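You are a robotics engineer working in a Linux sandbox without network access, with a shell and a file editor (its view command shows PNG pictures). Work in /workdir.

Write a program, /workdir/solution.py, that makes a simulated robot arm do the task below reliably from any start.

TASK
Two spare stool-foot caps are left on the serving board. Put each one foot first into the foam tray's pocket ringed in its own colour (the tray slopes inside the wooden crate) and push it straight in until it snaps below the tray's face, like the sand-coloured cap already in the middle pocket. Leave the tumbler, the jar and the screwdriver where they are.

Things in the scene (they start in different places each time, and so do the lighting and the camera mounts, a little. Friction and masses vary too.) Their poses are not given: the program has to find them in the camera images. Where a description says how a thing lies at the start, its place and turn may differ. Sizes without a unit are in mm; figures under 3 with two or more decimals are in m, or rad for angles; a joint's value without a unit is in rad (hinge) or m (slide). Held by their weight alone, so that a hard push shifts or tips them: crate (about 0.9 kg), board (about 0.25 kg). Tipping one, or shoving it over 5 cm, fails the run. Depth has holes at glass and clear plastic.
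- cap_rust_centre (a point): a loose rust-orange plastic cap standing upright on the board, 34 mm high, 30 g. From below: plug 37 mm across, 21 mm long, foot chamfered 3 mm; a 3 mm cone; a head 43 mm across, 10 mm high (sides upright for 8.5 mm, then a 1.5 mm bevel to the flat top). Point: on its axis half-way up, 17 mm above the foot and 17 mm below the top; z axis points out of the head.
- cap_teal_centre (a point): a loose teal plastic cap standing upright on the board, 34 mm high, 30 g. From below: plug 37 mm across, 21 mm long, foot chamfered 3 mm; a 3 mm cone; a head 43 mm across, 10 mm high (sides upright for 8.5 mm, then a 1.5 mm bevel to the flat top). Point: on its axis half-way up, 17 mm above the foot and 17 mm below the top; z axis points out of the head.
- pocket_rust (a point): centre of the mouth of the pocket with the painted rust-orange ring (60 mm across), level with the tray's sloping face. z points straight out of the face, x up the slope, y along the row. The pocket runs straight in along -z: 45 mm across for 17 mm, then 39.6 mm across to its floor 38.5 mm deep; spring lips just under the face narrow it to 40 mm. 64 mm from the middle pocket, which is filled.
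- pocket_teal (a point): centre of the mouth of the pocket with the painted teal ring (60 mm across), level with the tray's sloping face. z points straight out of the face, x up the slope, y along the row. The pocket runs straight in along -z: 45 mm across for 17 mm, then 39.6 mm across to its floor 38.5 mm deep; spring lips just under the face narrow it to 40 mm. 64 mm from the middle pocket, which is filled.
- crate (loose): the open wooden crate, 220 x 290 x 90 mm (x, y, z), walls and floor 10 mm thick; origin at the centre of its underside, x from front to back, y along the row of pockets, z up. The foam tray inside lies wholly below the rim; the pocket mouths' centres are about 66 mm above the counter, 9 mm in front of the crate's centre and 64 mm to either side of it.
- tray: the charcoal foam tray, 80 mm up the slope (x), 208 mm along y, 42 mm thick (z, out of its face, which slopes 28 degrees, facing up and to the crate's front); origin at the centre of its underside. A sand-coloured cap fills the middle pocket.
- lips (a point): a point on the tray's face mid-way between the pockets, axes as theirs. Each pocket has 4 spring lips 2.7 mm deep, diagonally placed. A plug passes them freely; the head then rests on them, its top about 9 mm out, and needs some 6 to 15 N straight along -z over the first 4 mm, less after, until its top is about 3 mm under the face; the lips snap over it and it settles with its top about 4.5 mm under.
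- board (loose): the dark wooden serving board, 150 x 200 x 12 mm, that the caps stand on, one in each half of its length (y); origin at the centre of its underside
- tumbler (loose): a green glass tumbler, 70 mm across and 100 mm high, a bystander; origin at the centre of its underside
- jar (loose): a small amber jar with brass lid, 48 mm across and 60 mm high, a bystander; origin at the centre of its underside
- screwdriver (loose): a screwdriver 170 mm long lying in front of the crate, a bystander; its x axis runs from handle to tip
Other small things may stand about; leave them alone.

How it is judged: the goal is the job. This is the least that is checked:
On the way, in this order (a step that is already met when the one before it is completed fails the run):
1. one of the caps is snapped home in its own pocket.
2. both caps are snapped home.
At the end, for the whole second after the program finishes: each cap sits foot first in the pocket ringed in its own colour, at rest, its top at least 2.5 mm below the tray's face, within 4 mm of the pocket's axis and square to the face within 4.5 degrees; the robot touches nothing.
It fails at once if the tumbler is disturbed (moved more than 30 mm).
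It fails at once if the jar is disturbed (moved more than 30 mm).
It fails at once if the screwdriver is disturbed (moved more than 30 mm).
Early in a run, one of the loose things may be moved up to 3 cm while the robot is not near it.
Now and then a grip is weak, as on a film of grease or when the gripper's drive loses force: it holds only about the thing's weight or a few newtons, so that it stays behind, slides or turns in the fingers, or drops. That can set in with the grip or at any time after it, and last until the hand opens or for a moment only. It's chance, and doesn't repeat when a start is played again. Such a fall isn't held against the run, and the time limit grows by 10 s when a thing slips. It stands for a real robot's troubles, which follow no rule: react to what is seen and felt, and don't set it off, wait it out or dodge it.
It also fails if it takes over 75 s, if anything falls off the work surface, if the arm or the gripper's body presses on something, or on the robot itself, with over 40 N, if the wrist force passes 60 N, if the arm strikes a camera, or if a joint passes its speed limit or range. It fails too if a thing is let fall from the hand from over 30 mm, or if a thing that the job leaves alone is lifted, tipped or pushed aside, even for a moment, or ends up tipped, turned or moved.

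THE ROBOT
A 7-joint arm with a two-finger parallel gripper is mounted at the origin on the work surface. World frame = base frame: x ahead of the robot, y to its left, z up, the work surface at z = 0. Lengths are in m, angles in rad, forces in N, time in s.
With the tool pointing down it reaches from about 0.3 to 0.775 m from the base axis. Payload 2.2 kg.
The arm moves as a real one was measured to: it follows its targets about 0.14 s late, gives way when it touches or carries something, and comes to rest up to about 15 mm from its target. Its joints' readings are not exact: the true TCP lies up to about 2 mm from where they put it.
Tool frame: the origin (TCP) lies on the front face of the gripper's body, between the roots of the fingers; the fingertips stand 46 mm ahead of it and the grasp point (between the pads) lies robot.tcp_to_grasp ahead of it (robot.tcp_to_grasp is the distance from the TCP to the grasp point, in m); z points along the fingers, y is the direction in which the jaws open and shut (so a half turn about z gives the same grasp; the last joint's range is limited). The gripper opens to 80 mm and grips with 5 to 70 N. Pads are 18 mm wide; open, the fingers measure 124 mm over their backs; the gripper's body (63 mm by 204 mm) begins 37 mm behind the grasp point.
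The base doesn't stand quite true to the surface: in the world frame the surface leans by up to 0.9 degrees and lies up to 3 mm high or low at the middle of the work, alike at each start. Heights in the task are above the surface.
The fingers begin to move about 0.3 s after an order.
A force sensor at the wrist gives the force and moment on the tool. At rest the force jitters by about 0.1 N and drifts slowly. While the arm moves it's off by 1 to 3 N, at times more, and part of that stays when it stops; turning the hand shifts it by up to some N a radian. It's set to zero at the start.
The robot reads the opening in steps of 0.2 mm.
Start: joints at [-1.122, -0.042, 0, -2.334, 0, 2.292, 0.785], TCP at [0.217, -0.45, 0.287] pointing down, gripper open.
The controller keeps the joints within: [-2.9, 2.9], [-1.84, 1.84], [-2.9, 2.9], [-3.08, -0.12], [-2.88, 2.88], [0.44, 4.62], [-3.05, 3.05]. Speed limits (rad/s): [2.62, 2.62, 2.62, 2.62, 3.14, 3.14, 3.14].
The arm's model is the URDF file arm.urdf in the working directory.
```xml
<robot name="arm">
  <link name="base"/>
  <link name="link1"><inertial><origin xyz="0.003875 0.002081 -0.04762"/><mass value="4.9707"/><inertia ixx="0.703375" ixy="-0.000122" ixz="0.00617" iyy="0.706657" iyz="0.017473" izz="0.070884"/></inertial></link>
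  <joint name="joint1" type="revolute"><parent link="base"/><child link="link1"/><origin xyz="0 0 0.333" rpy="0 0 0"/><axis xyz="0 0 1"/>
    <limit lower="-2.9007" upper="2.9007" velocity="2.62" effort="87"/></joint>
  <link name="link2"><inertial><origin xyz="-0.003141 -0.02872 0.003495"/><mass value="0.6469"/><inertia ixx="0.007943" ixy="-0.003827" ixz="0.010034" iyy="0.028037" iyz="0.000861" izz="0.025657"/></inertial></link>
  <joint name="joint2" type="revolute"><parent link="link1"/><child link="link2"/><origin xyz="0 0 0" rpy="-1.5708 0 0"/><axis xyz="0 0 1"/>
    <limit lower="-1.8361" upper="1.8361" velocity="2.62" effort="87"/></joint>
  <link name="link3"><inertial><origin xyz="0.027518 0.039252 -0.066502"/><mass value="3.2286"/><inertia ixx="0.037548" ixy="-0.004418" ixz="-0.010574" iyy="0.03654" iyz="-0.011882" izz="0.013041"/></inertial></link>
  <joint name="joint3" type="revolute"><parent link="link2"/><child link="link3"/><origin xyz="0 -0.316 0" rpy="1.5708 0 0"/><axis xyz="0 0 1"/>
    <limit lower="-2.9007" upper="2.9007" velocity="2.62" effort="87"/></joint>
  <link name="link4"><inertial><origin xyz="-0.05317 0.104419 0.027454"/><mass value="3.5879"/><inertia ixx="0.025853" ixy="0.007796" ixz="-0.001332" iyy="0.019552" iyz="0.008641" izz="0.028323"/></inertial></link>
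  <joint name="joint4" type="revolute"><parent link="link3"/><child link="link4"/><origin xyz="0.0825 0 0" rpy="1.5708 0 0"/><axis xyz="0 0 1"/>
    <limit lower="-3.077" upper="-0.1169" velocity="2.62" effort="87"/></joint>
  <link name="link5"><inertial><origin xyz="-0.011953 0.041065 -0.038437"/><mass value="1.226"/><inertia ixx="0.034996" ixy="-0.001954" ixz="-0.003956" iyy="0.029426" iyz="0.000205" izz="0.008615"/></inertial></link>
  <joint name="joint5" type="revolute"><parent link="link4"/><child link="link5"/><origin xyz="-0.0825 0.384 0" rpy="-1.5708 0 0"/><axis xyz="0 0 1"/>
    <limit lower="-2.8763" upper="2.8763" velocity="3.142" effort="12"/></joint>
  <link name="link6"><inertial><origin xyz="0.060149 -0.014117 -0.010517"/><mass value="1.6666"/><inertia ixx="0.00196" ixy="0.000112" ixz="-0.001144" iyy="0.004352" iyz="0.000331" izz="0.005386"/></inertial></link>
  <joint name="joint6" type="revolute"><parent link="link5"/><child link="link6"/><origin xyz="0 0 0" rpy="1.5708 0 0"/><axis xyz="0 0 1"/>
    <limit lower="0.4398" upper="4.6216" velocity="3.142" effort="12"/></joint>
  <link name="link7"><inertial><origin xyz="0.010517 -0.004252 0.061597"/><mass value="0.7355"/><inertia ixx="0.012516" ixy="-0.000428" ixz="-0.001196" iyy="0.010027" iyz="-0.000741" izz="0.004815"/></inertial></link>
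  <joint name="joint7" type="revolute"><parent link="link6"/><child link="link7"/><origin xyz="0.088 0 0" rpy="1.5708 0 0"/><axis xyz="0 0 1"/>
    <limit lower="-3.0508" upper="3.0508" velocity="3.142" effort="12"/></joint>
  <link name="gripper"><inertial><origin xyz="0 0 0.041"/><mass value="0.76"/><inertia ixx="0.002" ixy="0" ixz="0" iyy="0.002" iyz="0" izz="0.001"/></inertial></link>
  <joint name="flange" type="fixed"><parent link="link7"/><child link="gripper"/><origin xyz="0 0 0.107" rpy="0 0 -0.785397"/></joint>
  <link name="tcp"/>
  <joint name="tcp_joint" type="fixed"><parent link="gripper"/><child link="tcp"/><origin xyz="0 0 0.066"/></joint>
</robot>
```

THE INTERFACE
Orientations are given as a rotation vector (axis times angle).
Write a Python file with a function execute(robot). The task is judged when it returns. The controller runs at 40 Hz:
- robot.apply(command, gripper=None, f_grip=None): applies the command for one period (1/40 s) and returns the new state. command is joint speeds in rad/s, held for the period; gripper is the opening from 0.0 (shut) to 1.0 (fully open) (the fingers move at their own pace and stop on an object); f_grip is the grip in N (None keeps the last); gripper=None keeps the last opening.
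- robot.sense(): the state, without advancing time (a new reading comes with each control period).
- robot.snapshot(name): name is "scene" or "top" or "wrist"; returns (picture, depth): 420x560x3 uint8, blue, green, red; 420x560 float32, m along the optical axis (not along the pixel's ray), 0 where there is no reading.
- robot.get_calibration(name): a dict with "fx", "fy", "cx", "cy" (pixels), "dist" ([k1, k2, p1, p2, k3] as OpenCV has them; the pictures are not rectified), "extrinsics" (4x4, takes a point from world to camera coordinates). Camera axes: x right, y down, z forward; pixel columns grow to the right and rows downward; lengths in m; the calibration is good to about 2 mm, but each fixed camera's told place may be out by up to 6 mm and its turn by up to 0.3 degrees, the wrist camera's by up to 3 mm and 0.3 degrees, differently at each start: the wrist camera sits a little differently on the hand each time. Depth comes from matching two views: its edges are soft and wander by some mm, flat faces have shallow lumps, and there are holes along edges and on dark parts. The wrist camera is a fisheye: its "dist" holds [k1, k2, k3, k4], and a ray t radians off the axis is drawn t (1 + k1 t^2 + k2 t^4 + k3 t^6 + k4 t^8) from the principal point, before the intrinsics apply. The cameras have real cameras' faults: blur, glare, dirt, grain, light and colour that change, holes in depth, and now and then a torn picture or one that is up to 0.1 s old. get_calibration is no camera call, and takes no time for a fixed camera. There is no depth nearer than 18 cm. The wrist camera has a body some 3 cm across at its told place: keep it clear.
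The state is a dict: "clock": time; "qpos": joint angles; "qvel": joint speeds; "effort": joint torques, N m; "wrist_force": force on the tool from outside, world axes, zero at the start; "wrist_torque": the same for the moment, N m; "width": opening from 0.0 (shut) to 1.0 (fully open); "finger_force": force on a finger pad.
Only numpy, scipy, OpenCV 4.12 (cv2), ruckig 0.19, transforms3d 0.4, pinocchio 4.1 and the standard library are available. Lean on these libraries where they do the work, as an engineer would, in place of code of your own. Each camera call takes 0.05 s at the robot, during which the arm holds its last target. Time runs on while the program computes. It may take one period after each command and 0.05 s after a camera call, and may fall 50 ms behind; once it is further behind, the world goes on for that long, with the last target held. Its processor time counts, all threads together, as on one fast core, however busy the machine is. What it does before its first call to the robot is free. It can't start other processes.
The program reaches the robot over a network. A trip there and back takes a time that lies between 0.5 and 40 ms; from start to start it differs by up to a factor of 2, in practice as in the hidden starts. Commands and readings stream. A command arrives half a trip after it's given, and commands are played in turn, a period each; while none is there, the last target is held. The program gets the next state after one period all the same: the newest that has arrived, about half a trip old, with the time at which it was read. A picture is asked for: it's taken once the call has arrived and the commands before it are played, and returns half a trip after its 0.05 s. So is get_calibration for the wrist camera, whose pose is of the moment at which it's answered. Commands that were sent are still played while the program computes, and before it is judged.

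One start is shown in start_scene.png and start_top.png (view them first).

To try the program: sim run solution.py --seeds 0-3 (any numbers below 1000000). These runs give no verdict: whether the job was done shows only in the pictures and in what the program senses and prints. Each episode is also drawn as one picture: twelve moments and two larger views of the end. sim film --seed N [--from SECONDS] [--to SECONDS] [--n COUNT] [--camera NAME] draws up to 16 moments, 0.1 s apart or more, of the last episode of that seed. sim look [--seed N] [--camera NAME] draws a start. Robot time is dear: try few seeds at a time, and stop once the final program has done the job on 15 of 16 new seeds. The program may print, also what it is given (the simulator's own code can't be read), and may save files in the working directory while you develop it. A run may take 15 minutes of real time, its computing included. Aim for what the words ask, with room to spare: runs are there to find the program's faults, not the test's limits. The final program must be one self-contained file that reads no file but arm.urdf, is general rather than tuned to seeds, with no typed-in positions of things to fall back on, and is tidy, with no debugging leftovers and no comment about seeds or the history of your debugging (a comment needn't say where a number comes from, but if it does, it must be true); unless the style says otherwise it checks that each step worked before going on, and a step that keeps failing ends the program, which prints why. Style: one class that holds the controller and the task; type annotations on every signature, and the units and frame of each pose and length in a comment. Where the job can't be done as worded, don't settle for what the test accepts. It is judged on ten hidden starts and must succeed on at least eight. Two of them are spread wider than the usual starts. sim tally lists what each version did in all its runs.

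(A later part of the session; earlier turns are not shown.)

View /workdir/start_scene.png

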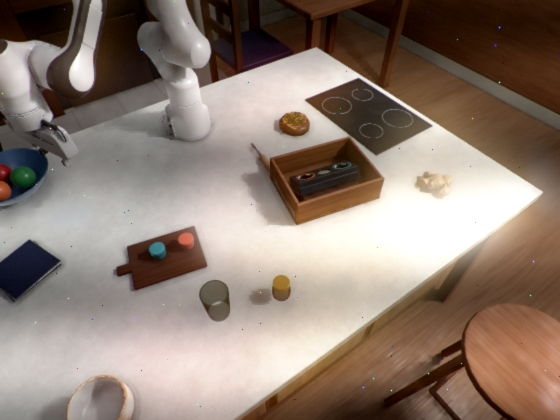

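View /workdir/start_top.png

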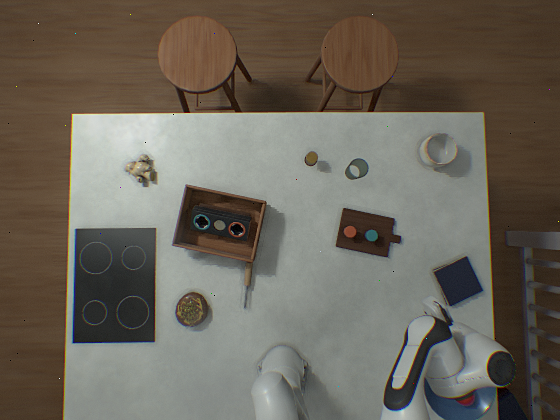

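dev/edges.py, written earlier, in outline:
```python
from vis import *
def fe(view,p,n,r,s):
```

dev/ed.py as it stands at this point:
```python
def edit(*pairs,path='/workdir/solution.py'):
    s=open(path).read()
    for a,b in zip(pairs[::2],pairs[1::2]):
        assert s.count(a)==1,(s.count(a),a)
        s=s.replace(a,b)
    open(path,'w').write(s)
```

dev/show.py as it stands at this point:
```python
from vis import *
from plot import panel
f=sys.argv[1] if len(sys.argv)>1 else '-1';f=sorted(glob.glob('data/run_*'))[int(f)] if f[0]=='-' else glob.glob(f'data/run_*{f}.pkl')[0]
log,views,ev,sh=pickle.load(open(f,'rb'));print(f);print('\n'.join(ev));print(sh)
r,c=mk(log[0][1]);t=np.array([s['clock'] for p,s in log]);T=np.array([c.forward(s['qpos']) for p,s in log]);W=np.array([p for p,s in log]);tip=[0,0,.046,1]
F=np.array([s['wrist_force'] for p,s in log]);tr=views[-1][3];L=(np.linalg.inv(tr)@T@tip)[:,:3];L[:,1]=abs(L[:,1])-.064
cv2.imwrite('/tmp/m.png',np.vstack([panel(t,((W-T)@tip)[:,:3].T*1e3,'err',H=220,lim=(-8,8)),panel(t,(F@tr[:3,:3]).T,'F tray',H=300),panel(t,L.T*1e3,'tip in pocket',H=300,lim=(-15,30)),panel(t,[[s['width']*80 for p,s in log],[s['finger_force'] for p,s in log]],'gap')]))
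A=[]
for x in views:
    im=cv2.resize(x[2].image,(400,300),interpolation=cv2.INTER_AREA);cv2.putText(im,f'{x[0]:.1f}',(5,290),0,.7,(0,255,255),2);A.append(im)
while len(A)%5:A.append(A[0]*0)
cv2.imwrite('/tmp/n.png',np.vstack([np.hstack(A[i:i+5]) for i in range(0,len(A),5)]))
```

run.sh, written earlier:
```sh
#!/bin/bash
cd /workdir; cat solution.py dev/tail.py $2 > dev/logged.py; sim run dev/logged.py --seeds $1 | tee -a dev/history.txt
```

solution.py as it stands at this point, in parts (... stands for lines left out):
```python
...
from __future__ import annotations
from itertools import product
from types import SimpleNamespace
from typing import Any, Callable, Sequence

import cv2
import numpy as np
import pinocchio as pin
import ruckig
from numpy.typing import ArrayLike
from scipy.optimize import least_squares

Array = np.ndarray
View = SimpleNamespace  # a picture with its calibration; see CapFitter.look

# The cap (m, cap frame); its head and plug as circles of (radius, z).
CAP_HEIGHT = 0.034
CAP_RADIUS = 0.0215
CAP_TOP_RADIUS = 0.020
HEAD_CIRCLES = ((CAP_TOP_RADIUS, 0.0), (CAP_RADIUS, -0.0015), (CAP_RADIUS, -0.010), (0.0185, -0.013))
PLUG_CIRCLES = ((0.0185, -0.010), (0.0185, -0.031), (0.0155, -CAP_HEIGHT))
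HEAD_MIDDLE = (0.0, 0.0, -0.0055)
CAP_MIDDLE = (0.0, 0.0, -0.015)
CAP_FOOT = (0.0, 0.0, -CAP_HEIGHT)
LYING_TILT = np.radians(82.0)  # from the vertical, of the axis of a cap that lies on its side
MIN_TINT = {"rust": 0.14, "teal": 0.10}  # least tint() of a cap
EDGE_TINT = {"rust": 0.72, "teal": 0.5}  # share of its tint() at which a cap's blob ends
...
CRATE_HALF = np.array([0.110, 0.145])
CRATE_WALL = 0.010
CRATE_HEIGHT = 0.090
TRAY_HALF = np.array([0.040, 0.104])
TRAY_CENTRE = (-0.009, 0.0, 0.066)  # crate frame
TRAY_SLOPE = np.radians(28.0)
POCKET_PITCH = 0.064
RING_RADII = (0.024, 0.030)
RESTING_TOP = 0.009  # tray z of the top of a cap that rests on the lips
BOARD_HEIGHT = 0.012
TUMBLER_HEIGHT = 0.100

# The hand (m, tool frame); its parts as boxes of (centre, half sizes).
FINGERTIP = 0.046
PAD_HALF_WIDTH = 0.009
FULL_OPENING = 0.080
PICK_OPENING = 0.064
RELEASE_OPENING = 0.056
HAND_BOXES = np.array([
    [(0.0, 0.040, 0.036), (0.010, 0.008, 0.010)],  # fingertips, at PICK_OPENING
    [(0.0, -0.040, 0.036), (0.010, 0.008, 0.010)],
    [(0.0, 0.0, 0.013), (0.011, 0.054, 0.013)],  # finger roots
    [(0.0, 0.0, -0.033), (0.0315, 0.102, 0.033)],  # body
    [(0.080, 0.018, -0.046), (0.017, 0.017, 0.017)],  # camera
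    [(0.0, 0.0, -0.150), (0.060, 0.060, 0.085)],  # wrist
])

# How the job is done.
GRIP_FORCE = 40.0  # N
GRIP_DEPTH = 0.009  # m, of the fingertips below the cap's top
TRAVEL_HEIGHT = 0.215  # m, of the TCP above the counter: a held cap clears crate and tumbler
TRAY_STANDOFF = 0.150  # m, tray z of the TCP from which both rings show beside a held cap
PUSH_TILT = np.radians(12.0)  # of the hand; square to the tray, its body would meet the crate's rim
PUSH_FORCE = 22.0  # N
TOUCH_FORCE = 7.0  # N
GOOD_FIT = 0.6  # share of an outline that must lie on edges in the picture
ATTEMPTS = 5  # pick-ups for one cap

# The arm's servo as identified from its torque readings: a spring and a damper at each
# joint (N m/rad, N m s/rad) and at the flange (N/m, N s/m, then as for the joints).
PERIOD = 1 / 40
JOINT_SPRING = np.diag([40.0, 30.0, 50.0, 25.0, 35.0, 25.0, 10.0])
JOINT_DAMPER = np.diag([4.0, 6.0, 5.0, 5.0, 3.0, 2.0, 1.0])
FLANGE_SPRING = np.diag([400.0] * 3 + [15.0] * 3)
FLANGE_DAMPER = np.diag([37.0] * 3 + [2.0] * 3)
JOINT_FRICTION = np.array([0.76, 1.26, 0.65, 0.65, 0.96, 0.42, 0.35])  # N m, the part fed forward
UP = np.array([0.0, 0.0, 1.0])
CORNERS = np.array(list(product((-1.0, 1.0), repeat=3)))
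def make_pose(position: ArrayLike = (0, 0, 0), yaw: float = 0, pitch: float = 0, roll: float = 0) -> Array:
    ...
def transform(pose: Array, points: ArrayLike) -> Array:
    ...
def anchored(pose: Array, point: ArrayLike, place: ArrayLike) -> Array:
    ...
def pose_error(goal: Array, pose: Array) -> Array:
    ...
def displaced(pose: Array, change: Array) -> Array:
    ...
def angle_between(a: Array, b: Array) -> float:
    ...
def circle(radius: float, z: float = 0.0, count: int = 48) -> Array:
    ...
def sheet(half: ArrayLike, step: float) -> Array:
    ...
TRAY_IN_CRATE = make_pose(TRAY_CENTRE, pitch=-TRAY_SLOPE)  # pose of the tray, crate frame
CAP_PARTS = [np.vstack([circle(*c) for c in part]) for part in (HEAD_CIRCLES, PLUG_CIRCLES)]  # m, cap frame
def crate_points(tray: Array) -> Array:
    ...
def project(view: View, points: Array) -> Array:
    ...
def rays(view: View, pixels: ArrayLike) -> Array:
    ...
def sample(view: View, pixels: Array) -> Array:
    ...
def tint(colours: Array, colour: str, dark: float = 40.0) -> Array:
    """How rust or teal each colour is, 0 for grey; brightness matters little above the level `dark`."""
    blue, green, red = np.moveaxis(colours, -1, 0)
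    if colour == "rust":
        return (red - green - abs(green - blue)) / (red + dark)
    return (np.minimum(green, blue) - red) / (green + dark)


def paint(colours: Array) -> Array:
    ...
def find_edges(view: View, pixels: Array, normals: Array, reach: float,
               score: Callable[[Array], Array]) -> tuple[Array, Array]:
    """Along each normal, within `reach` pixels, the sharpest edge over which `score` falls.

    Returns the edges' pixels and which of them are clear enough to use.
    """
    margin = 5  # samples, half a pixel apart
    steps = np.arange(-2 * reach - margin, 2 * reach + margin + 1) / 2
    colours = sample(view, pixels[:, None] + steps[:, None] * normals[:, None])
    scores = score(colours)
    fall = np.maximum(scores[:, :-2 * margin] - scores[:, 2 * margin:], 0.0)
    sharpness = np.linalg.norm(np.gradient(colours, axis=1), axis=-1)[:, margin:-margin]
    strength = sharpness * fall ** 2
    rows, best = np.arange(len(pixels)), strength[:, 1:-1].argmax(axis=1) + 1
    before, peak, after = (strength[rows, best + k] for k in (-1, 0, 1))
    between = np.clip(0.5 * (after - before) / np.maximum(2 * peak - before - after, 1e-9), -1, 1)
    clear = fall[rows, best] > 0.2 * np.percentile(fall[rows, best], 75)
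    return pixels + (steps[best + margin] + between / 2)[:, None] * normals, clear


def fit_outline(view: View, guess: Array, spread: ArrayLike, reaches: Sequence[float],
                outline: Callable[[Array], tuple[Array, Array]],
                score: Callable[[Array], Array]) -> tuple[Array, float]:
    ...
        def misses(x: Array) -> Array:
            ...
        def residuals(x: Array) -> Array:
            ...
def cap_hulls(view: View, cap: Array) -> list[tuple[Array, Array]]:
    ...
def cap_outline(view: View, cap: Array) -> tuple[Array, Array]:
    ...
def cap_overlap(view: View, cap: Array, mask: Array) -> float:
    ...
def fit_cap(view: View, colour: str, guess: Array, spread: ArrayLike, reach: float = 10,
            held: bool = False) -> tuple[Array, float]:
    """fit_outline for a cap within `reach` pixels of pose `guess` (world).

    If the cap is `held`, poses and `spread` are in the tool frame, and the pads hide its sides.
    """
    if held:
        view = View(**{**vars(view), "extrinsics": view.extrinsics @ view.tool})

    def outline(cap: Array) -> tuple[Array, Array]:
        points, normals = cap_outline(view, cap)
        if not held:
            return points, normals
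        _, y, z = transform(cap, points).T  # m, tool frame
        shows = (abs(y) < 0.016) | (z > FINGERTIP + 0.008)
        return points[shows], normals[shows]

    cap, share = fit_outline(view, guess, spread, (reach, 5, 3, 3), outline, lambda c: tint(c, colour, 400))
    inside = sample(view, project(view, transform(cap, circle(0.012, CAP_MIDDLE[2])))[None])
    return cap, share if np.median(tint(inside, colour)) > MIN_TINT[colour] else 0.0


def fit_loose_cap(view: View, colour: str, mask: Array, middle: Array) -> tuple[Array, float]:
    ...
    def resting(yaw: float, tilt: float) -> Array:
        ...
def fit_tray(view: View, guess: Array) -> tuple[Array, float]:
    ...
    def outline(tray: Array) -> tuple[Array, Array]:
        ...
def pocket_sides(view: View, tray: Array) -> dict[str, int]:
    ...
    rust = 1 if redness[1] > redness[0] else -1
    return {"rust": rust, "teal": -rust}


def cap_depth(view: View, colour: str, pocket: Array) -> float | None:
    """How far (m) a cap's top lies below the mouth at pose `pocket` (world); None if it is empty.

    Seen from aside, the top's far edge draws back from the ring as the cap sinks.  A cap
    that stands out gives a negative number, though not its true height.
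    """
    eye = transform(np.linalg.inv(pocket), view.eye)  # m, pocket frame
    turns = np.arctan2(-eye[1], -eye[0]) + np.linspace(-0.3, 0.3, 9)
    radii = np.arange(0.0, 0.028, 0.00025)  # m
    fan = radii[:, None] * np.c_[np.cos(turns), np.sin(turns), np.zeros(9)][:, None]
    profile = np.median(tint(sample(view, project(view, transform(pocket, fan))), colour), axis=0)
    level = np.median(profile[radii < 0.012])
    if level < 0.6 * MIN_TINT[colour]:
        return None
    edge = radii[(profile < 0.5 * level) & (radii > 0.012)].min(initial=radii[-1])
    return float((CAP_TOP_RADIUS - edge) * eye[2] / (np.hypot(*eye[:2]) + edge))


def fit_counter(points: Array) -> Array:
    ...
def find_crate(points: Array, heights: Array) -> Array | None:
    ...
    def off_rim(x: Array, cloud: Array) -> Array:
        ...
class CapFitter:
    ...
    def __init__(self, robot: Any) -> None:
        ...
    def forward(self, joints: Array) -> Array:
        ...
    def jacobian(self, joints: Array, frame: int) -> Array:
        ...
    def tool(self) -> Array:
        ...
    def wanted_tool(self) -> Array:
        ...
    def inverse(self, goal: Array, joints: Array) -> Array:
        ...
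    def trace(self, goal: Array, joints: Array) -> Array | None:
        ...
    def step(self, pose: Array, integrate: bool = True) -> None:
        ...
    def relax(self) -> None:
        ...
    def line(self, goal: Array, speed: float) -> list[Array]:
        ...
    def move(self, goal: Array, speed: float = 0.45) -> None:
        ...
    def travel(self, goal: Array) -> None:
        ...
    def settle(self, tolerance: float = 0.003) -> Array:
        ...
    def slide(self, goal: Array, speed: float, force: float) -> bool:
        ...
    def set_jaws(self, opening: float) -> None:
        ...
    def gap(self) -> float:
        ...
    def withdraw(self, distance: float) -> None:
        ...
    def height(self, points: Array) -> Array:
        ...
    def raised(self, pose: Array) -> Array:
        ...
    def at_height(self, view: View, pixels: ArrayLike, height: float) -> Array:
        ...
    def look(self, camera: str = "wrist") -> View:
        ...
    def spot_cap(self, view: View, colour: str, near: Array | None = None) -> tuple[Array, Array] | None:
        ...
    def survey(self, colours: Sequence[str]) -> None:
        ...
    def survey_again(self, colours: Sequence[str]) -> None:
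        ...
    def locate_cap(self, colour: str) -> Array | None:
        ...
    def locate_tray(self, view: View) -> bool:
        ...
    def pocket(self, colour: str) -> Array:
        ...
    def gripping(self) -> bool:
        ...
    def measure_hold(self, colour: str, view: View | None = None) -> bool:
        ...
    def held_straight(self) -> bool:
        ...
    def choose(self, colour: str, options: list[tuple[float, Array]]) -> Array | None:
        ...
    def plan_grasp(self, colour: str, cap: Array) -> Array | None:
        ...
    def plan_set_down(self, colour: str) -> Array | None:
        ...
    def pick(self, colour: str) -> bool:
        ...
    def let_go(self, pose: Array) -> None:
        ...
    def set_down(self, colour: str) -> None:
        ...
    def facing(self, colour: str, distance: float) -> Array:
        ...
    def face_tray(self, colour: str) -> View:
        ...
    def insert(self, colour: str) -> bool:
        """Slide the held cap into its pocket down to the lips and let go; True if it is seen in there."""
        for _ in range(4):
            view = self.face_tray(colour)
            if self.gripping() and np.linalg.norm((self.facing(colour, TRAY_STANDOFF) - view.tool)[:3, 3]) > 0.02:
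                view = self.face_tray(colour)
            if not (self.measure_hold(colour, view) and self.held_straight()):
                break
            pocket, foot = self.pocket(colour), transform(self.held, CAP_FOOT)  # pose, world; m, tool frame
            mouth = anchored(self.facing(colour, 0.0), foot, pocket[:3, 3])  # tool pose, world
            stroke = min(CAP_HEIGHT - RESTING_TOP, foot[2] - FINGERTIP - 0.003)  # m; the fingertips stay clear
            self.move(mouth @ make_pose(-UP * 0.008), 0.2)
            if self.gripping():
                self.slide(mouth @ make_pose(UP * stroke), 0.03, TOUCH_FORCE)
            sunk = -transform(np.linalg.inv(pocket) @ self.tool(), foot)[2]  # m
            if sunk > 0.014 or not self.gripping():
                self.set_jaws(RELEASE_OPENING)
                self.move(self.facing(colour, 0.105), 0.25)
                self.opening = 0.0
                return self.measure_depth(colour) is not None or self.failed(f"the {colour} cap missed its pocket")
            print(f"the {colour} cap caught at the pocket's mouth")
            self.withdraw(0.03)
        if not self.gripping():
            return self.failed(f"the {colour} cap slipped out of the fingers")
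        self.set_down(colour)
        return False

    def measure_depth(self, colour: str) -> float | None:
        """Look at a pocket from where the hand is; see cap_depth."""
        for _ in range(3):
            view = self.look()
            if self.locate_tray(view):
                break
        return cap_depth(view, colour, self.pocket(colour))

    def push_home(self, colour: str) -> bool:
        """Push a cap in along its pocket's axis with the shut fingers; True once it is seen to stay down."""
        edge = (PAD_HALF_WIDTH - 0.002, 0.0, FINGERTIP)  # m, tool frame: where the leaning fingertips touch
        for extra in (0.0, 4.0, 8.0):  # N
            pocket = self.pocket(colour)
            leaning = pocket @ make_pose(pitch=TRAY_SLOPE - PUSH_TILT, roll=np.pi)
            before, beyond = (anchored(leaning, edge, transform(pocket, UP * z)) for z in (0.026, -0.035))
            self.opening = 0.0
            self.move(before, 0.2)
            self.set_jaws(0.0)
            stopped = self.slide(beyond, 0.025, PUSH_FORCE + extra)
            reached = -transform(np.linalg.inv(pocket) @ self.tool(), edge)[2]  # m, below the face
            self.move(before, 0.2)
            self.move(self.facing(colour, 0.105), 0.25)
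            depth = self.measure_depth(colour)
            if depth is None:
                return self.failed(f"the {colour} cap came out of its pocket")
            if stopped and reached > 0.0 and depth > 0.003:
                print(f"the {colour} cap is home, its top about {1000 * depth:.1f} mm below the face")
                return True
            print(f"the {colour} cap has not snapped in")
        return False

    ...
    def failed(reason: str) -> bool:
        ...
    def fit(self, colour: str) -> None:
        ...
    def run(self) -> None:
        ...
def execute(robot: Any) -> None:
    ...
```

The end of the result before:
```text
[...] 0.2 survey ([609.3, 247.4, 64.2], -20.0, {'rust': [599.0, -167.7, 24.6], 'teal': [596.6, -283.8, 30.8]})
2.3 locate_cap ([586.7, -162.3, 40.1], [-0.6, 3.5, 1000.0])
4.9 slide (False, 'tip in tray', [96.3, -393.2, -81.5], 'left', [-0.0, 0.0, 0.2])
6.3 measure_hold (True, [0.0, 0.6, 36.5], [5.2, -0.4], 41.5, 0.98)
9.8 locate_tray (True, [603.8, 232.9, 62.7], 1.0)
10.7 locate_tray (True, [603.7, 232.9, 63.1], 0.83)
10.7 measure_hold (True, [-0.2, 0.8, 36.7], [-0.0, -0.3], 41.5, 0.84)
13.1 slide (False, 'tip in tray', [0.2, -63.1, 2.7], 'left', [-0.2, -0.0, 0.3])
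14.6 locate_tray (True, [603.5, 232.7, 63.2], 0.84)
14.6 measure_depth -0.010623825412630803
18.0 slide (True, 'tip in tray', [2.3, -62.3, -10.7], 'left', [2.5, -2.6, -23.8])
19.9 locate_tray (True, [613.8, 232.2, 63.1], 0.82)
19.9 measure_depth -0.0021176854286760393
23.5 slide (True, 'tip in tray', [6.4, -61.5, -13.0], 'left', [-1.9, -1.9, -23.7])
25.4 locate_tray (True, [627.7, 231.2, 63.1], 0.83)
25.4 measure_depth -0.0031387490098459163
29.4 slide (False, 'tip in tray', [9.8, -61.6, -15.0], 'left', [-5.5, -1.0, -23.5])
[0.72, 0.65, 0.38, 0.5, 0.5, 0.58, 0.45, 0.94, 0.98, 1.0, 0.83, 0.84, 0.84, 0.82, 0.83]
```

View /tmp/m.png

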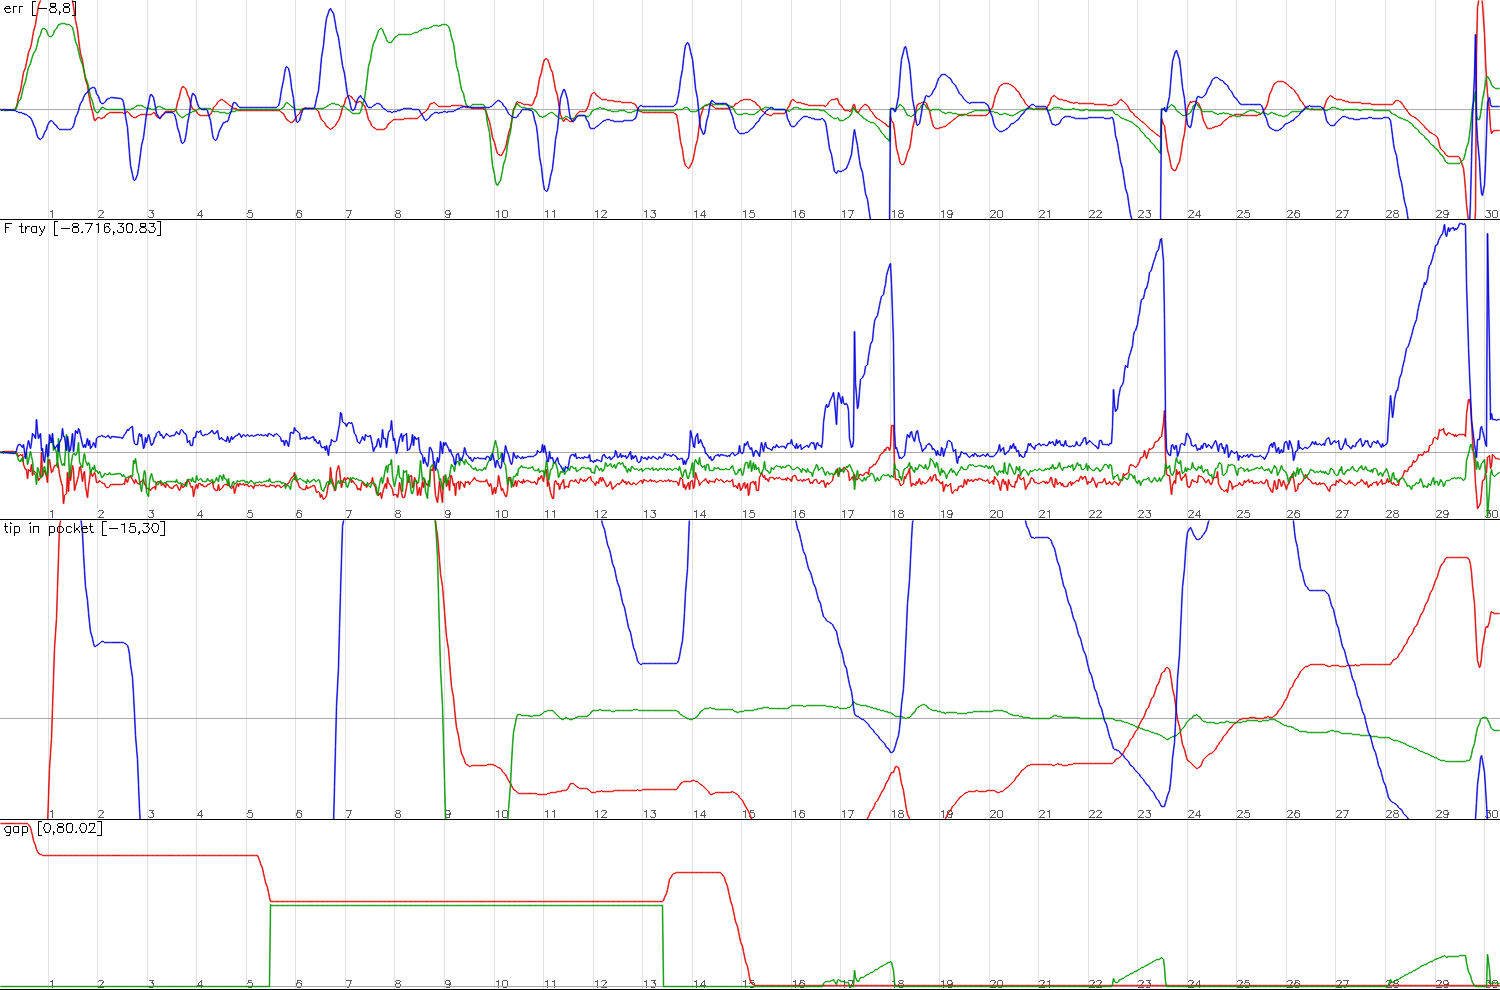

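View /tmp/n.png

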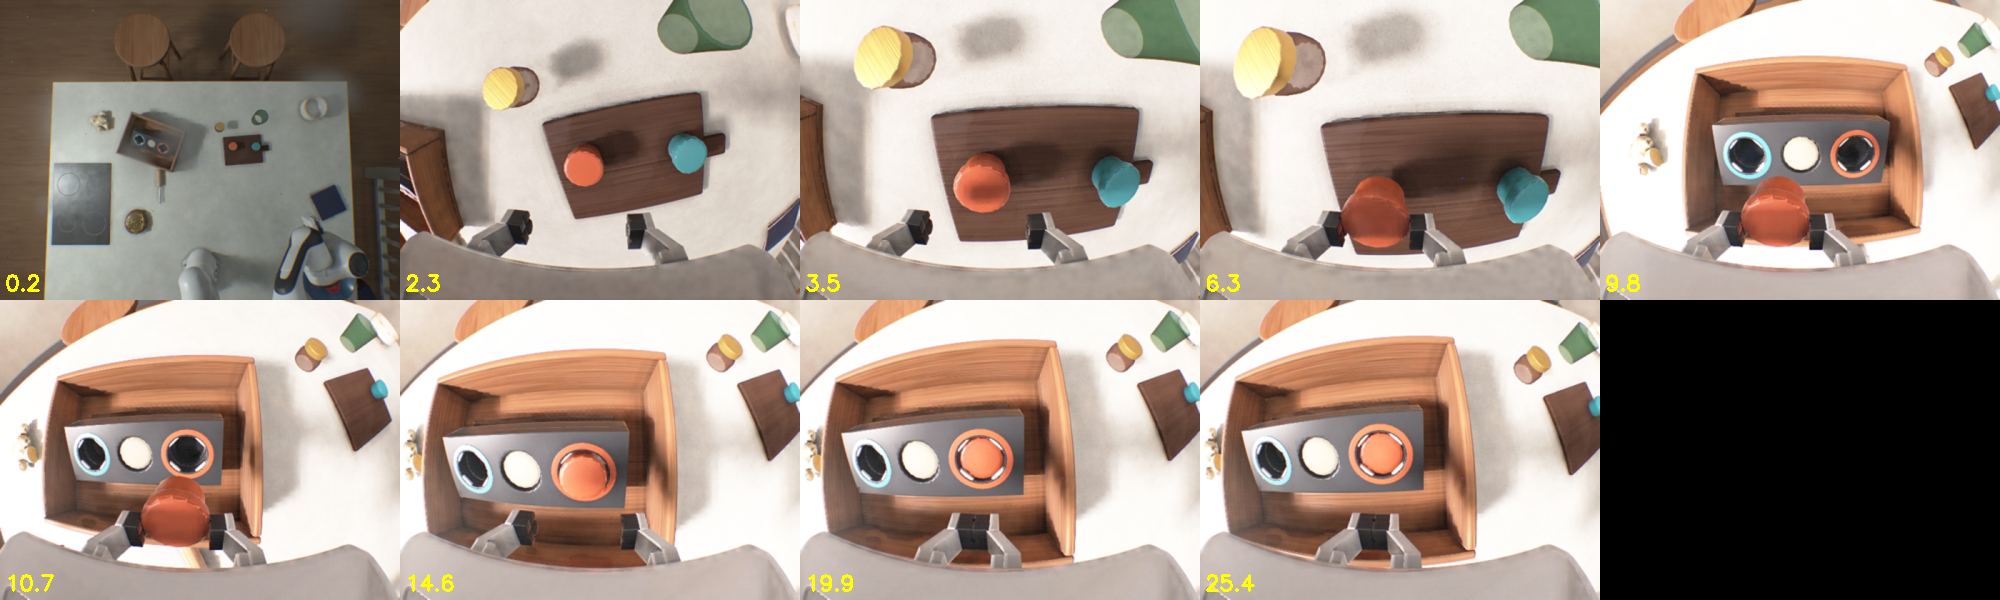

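```bash
cd /workdir; cat > dev/g.py <<'E'
from edges import *
log,views,ev,sh=pickle.load(open(sorted(glob.glob('data/run_*'))[0],'rb'))
for x in views:x[2].image=np.float32(x[2].image)
r,c=mk(log[0][1]);A=[]
_,_,v,c.tray,c.held,c.loose,c.counter=views[1];m,mid=c.spot_cap(v,'rust',c.loose['rust']);print(mid)
cap,s=S.fit_cap(v,'rust',S.make_pose(mid+[0,0,.015]),[.01]*6);A.append(draw((600,600)));print(cap[:3,3])
for k in(6,7):
    v=views[k][2];T,s=S.fit_tray(v,views[k][3]);P=T@S.make_pose((0,-.064,0));print(S.transform(np.linalg.inv(P),v.eye))
    im=np.uint8(S.sample(v,S.project(v,S.transform(P,S.sheet((.0375,.0375),.000125)[:600,:600]))))
    for rr in(20,22.5,30):cv2.circle(im,(300,300),int(rr*8),(0,255,0),1)
    A.append(im)
cv2.imwrite('/tmp/m.png',np.hstack(A))
E
python3 dev/g.py
```

View /tmp/m.png

```text
[ 0.5881 -0.1631  0.0329]
[ 0.5901 -0.163   0.0455]
[ 0.0797 -0.0184  0.1502]
[ 0.0681 -0.0204  0.1565]
```

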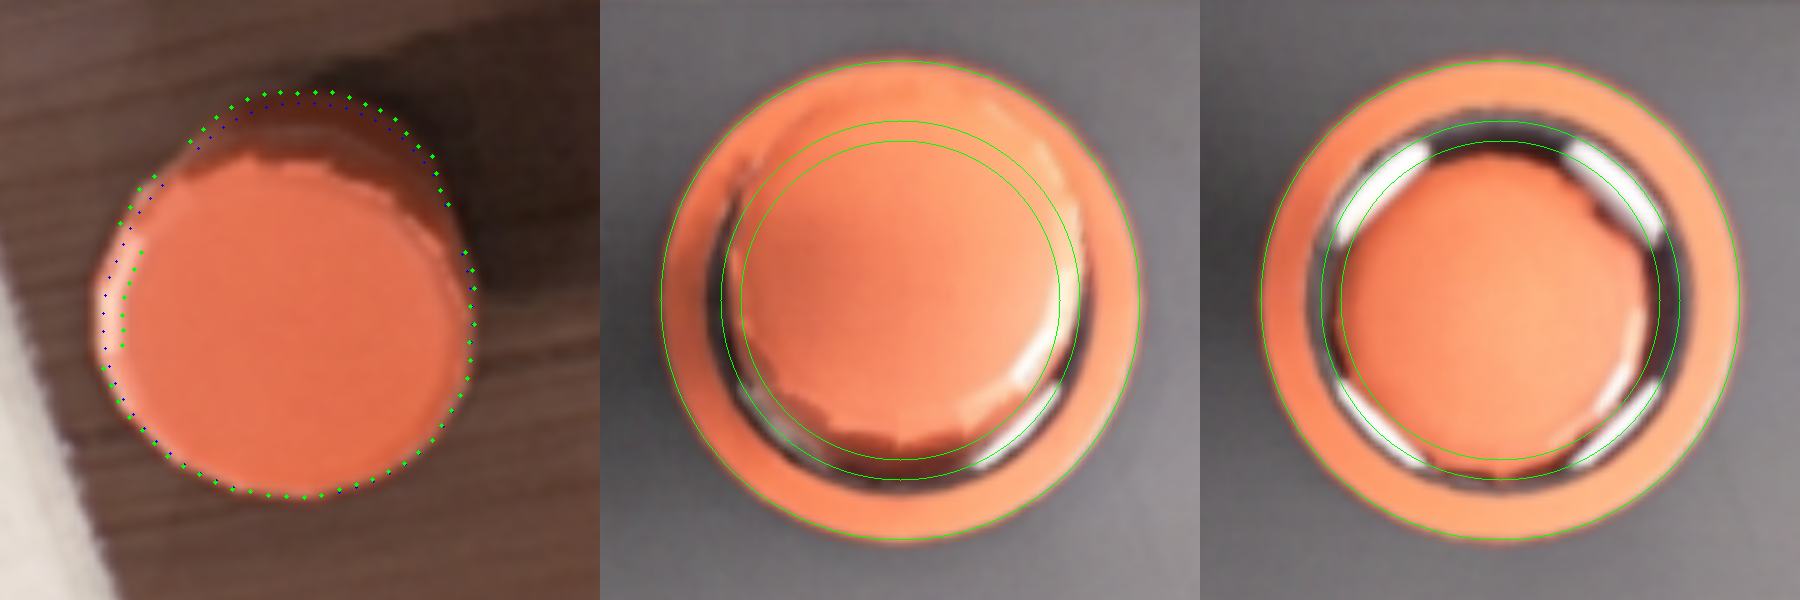

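```bash
cd /workdir/dev; python3 - <<'E'
from ed import edit
edit('''    fall = np.maximum(scores[:, :-2 * margin] - scores[:, 2 * margin:], 0.0)
''','''    inside = maximum_filter1d(scores, 5, axis=1, origin=2)  # looks past a glint on the rim
    fall = np.maximum(inside[:, :-2 * margin] - scores[:, 2 * margin:], 0.0)
''',
'strength = sharpness * fall ** 2','strength = sharpness * fall * (abs(steps[margin:-margin]) <= reach)',
'steps = np.arange(-2 * reach - margin, 2','steps = np.arange(-2 * reach - 2 * margin, 2',
'from scipy.optimize','from scipy.ndimage import maximum_filter1d\nfrom scipy.optimize',
'tint(c, colour, 400)','tint(c, colour, 100)',
'''np.arctan2(-eye[1], -eye[0]) + np.linspace(-0.3, 0.3, 9)''','''np.pi + np.linspace(-0.15, 0.15, 9)  # down the slope, between two lips''',
'transform(pocket, fan))), colour), axis=0)','transform(pocket, fan))), colour, 400), axis=0)',
'level < 0.6 * MIN_TINT','level < 0.2 * MIN_TINT',
'(np.hypot(*eye[:2]) + edge)','(eye[0] + edge)',
'Seen from aside,','Seen from up the slope,',
'''        edge = (PAD_HALF_WIDTH - 0.002, 0.0, FINGERTIP)  # m, tool frame: where the leaning fingertips touch
        for extra in (0.0, 4.0, 8.0):  # N
            pocket = self.pocket(colour)
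            leaning = pocket @ make_pose(pitch=TRAY_SLOPE - PUSH_TILT, roll=np.pi)
            before, beyond = (anchored(leaning, edge, transform(pocket, UP * z)) for z in (0.026, -0.035))
            self.opening = 0.0
            self.move(before, 0.2)
            self.set_jaws(0.0)
            stopped = self.slide(beyond, 0.025, PUSH_FORCE + extra)
            reached = -transform(np.linalg.inv(pocket) @ self.tool(), edge)[2]  # m, below the face
''','''        for extra in (0.0, 3.0, 6.0):  # N
            pocket = self.pocket(colour)  # pose, world
            leaning = pocket @ make_pose(pitch=TRAY_SLOPE - PUSH_TILT, roll=np.pi)
            before = anchored(leaning, PUSH_POINT, transform(pocket, UP * 0.024))  # tool pose, world
            self.opening = 0.0
            self.move(before, 0.2)
            self.set_jaws(0.0)
            bottomed = self.press(pocket, extra)
''',
'''if stopped and reached > 0.0 and depth > 0.003:
                print(f"the {colour} cap is home, its top about {1000 * depth:.1f} mm below the face")''','''if bottomed and depth > 0.0:
                print(f"the {colour} cap is home")''',
'''    def push_home(''','''    def press(self, pocket: Array, extra: float) -> bool:
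        """Press along the axis of the pocket at pose `pocket` (world), allowing `extra` force (N).

        Returns True if the cap went below the face and bottomed out.  The crate slides easily,
        so depth is judged by height, and a hard push is leant down the slope to hold it in place.
        """
        rest, start = self.settle(0.0008), self.wanted_tool()
        peak, lean, pressed = 0.0, 0.0, 0  # N; m; periods
        for pose in self.line(make_pose(-0.055 * pocket[:3, 2]) @ start, 0.02):
            force = (self.state["wrist_force"] - rest) @ pocket[:3, 2]
            below = transform(self.tool(), PUSH_POINT)[2] < pocket[2, 3]
            peak = peak if below else max(peak, force)
            limit = np.clip(peak, BOTTOM_FORCE, 1.5 * BOTTOM_FORCE) if below else PUSH_FORCE
            pressed = pressed + 1 if force > limit + extra else 0
            if pressed == 4:
                break
            lean += 0.2 * (0.0003 * max(force - 4.0, 0.0) - lean)
            self.step(make_pose(-lean * pocket[:3, 0]) @ pose, integrate=peak < 2.5)
        self.relax()
        return bool(below and pressed == 4)

    def push_home(''',
'''PUSH_FORCE = 22.0  # N
''','''PUSH_POINT = (0.007, 0.0, FINGERTIP)  # m, tool frame: where the leaning fingertips touch the cap
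PUSH_FORCE = 24.0  # N, the most that is spent on the lips
BOTTOM_FORCE = 11.0  # N, the least that shows that a cap has bottomed out
''','PAD_HALF_WIDTH = 0.009\n','',
'''                self.opening = 0.0
                return self.measure_depth''','''                return self.measure_depth''')
E
cd ..; cat >> dev/g.py <<'E'
for k in(6,7,8):
    v=views[k][2];T,s=S.fit_tray(v,views[k][3]);print(s,S.cap_depth(v,'rust',T@S.make_pose((0,-.064,0))),S.cap_depth(v,'teal',T@S.make_pose((0,.064,0))),S.cap_depth(v,'rust',T@S.make_pose((0,.064,0))))
E
python3 dev/g.py; sed -i '/free/d' dev/vis.py; python3 dev/vis.py | grep -v '  t '
```

```text
[ 0.5881 -0.1631  0.0329]
[ 0.5903 -0.1631  0.0458]
[ 0.0797 -0.0183  0.1503]
[ 0.0681 -0.0204  0.1565]
0.8333333333333334 -0.010835055755650939 None None
0.8333333333333334 -0.0017558612710688235 None None
0.8229166666666666 -0.0018755200763877307 None None
0.11286497116088867 [[ 0.8289  0.3446 -0.4407  0.6097]
 [-0.3043  0.9387  0.1618  0.2478]
 [ 0.4695  0.      0.8829  0.064 ]
 [ 0.      0.      0.      1.    ]] {'rust': array([ 0.5988, -0.1668,  0.0289]), 'teal': array([ 0.5965, -0.2834,  0.0326])} (3694, 3)
high [ 0.0798  0.0183 -0.0458]
   teal [ 0.5883 -0.2854  0.0333] [ 0.5893 -0.2841  0.0462] [ 0.0036 -0.0011  1.    ] 0.953125
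   rust [ 0.5887 -0.1632  0.0328] [ 0.5907 -0.1633  0.045 ] [-0.0003 -0.0008  1.    ] 1.0
low [ 0.0798  0.0183 -0.0458]
   teal [ 0.5877 -0.2865  0.0331] [ 0.5895 -0.2846  0.0477] [ 0.0008 -0.0004  1.    ] 0.9583333333333334
   rust [ 0.5875 -0.1643  0.0322] [ 0.5906 -0.164   0.0469] [0.0036 0.0043 1.    ] 0.9558823529411765
grasp [ 0.0798  0.0183 -0.0458]
  none
   rust [ 0.587  -0.1637  0.0322] [ 0.5907 -0.1643  0.0474] [0.003 0.009 1.   ] 0.9436619718309859
held [ 0.0798  0.0183 -0.0458]
   True [-0.0041  0.0006  0.0371] [ 0.0051 -0.0079 -1.    ] [-0.0043  0.0009  0.0711]
lift [ 0.0798  0.0183 -0.0458]
   True [-0.0044  0.0007  0.0379] [ 0.0151 -0.0072 -0.9999] [-0.0049  0.001   0.0719]
far [ 0.0798  0.0183 -0.0458]
   True [-0.0047  0.0007  0.0378] [ 0.0002 -0.0069 -1.    ] [-0.0047  0.0009  0.0718]
  tray [0.6038 0.2331 0.0625] [ 0.3271  0.945  -0.0036] [-0.4427  0.1566  0.8829] 1.0 {'rust': -1, 'teal': 1}
mid [ 0.0798  0.0183 -0.0458]
   True [-0.0045  0.0007  0.0372] [-0.0031 -0.0062 -1.    ] [-0.0044  0.0009  0.0712]
  tray [0.6038 0.2329 0.0633] [ 0.3284  0.9445 -0.003 ] [-0.4426  0.1567  0.8829] 0.8541666666666666 {'rust': -1, 'teal': 1}
near [ 0.0798  0.0183 -0.0458]
   True [-0.0041  0.0008  0.0368] [ 0.0002 -0.006  -1.    ] [-0.0041  0.001   0.0708]
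  tray [0.6038 0.2326 0.0636] [ 0.3284  0.9445 -0.0021] [-0.443   0.156   0.8828] 0.71875 {'rust': -1, 'teal': 1}
```

```bash
cd /workdir; cat >> dev/g.py <<'E'
for k in (7,8):
  v=views[k][2];T,s=S.fit_tray(v,views[k][3])
  rr=np.arange(0,.028,.001);col=S.sample(v,S.project(v,S.transform(T,np.c_[-rr,rr*0-.064,rr*0]))[None])[0];print(np.c_[rr,col,S.tint(col,'rust',400)][::2])
E
python3 dev/g.py | tail -28; grep -n "def cap_depth" -A18 solution.py
```

```text
[[  0.     123.     171.     254.0938   0.0537]
 [  0.002  119.5    167.9062 254.       0.0576]
 [  0.004  117.0566 165.4004 253.7129   0.0611]
 [  0.006  115.3574 163.1875 254.       0.0657]
 [  0.008  114.8125 161.8887 254.       0.0689]
 [  0.01   113.4805 159.9688 253.7402   0.0723]
 [  0.012  110.8281 158.3438 253.7656   0.0733]
 [  0.014  105.2578 151.2031 253.875    0.0868]
 [  0.016   90.71   136.6562 250.9463   0.105 ]
 [  0.018   61.1934  83.2412 163.5537   0.1034]
 [  0.02    37.0107  37.6455  60.6777   0.0486]
 [  0.022   92.5908  90.7783 101.4316   0.0176]
 [  0.024  101.6348 122.4521 185.3223   0.0718]
 [  0.026  115.8457 166.9082 254.4688   0.0558]]
[[  0.     126.8438 176.9902 254.9951   0.0425]
 [  0.002  125.4512 174.     254.1074   0.0482]
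 [  0.004  119.9375 168.2529 254.       0.0572]
 [  0.006  117.7812 165.0977 253.9727   0.0635]
 [  0.008  116.0312 162.0938 253.1875   0.0689]
 [  0.01   112.293  160.0996 253.8496   0.0703]
 [  0.012  109.9375 158.4092 254.2471   0.0724]
 [  0.014  105.     150.     253.       0.0888]
 [  0.016   90.75   136.75   251.0312   0.1049]
 [  0.018   82.1094 109.2344 203.1875   0.1108]
 [  0.02    34.3506  33.9756  60.7148   0.0572]
 [  0.022   89.0156  86.4688  98.8438   0.0197]
 [  0.024   90.8818 108.4756 161.0381   0.0623]
 [  0.026  117.8438 168.248  254.2793   0.0545]]
349:def cap_depth(view: View, colour: str, pocket: Array) -> float | None:
350-    """How far (m) a cap's top lies below the mouth at pose `pocket` (world); None if it is empty.
351-
352-    Seen from up the slope, the top's far edge draws back from the ring as the cap sinks.  A cap
353-    that stands out gives a negative number, though not its true height.
354-    """
355-    eye = transform(np.linalg.inv(pocket), view.eye)  # m, pocket frame
356-    turns = np.pi + np.linspace(-0.15, 0.15, 9)  # down the slope, between two lips
357-    radii = np.arange(0.0, 0.028, 0.00025)  # m
358-    fan = radii[:, None] * np.c_[np.cos(turns), np.sin(turns), np.zeros(9)][:, None]
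359-    profile = np.median(tint(sample(view, project(view, transform(pocket, fan))), colour, 400), axis=0)
360-    level = np.median(profile[radii < 0.012])
361-    if level < 0.2 * MIN_TINT[colour]:
362-        return None
363-    edge = radii[(profile < 0.5 * level) & (radii > 0.012)].min(initial=radii[-1])
364-    return float((CAP_TOP_RADIUS - edge) * eye[2] / (eye[0] + edge))
365-
366-
367-def fit_counter(points: Array) -> Array:
```

```bash
cd /workdir/dev; python3 - <<'E'
from ed import edit
edit('''        return (red - green - abs(green - blue)) / (red + dark)''','''        yellow = abs(green - blue) * np.clip((259 - red) / 15, 0.0, 1.0)  # overexposed rust looks yellowish
        return (red - green - yellow) / (red + dark)''',
'''    profile = np.median(tint(sample(view, project(view, transform(pocket, fan))), colour, 400), axis=0)
    level = np.median(profile[radii < 0.012])
    if level < 0.2 * MIN_TINT[colour]:
        return None
    edge = radii[(profile < 0.5 * level) & (radii > 0.012)].min(initial=radii[-1])
''','''    colours, middle = np.median(sample(view, project(view, transform(pocket, fan))), axis=0), radii < 0.014
    blue, _, red = np.median(colours[middle], axis=0)
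    if (red - blue if colour == "rust" else blue - red) < 20:
        return None
    profile = paint(colours)
    edge = radii[(profile < 0.5 * np.median(profile[middle])) & ~middle].min(initial=radii[-1])
''')
E
cd ..; cat >> dev/tail.py <<'E'
_wrap('press',lambda s,a,r:(r,_mm(transform(np.linalg.inv(a[0])@s.tool(),PUSH_POINT))))
E
python3 dev/g.py | sed -n 5,7p; dev/run.sh 1; python3 dev/show.py
```

View /tmp/m.png

View /tmp/n.png

```text
0.8333333333333334 -0.010835055755650939 None None
0.8333333333333334 0.0027098202257607746 None None
0.8229166666666666 0.0019208434672780134 None None
seed 1: ran (20.9 s, 0.09 s of it while the program computed)
  peaks (forces smoothed over 0.04 s; joint_speed as a share of its limit): {'wrist_N': 13.69, 'joint_speed': 0.39}
  printed:
    the teal cap is home
    stopped: the arm cannot reach [-0.1   -0.632  0.22 ]
    log data/run_1799219052.pkl end 19.6
seed 1 drawn, picture: /workdir/pics/film_4_1.png
1 run
data/run_1799219052.pkl
0.2 survey ([603.9, 210.8, 59.4], 17.8, {'rust': [-99.9, -631.7, 65.0], 'teal': [539.4, -130.7, 23.0]})
2.2 locate_cap ([540.1, -134.3, 44.9], [0.5, -0.4, 1000.0])
4.7 slide (False, 'tip in tray', [-157.6, -309.5, 57.8], 'left', [-0.2, 0.0, 0.1])
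6.1 measure_hold (True, [-0.1, -2.2, 36.3], [7.6, 1.4], 41.5, 1.0)
9.1 locate_tray (True, [628.5, 195.2, 62.9], 1.0)
10.0 locate_tray (True, [628.4, 195.4, 63.1], 0.95)
10.0 measure_hold (True, [-0.0, -2.1, 36.3], [9.7, 0.9], 41.5, 0.95)
12.3 slide (False, 'tip in tray', [0.3, 62.0, 2.7], 'left', [-0.1, -0.2, 0.3])
13.9 locate_tray (True, [628.6, 195.3, 62.7], 0.91)
13.9 measure_depth -0.010602662724616517
17.0 press (True, [3.1, 0.4, -8.2])
18.7 locate_tray (True, [632.8, 197.3, 62.9], 1.0)
18.7 measure_depth 0.0041879579338607205
[1.0, 0.52, 0.96, 1.0, 1.0, 0.95, 0.95, 0.91, 1.0]
```

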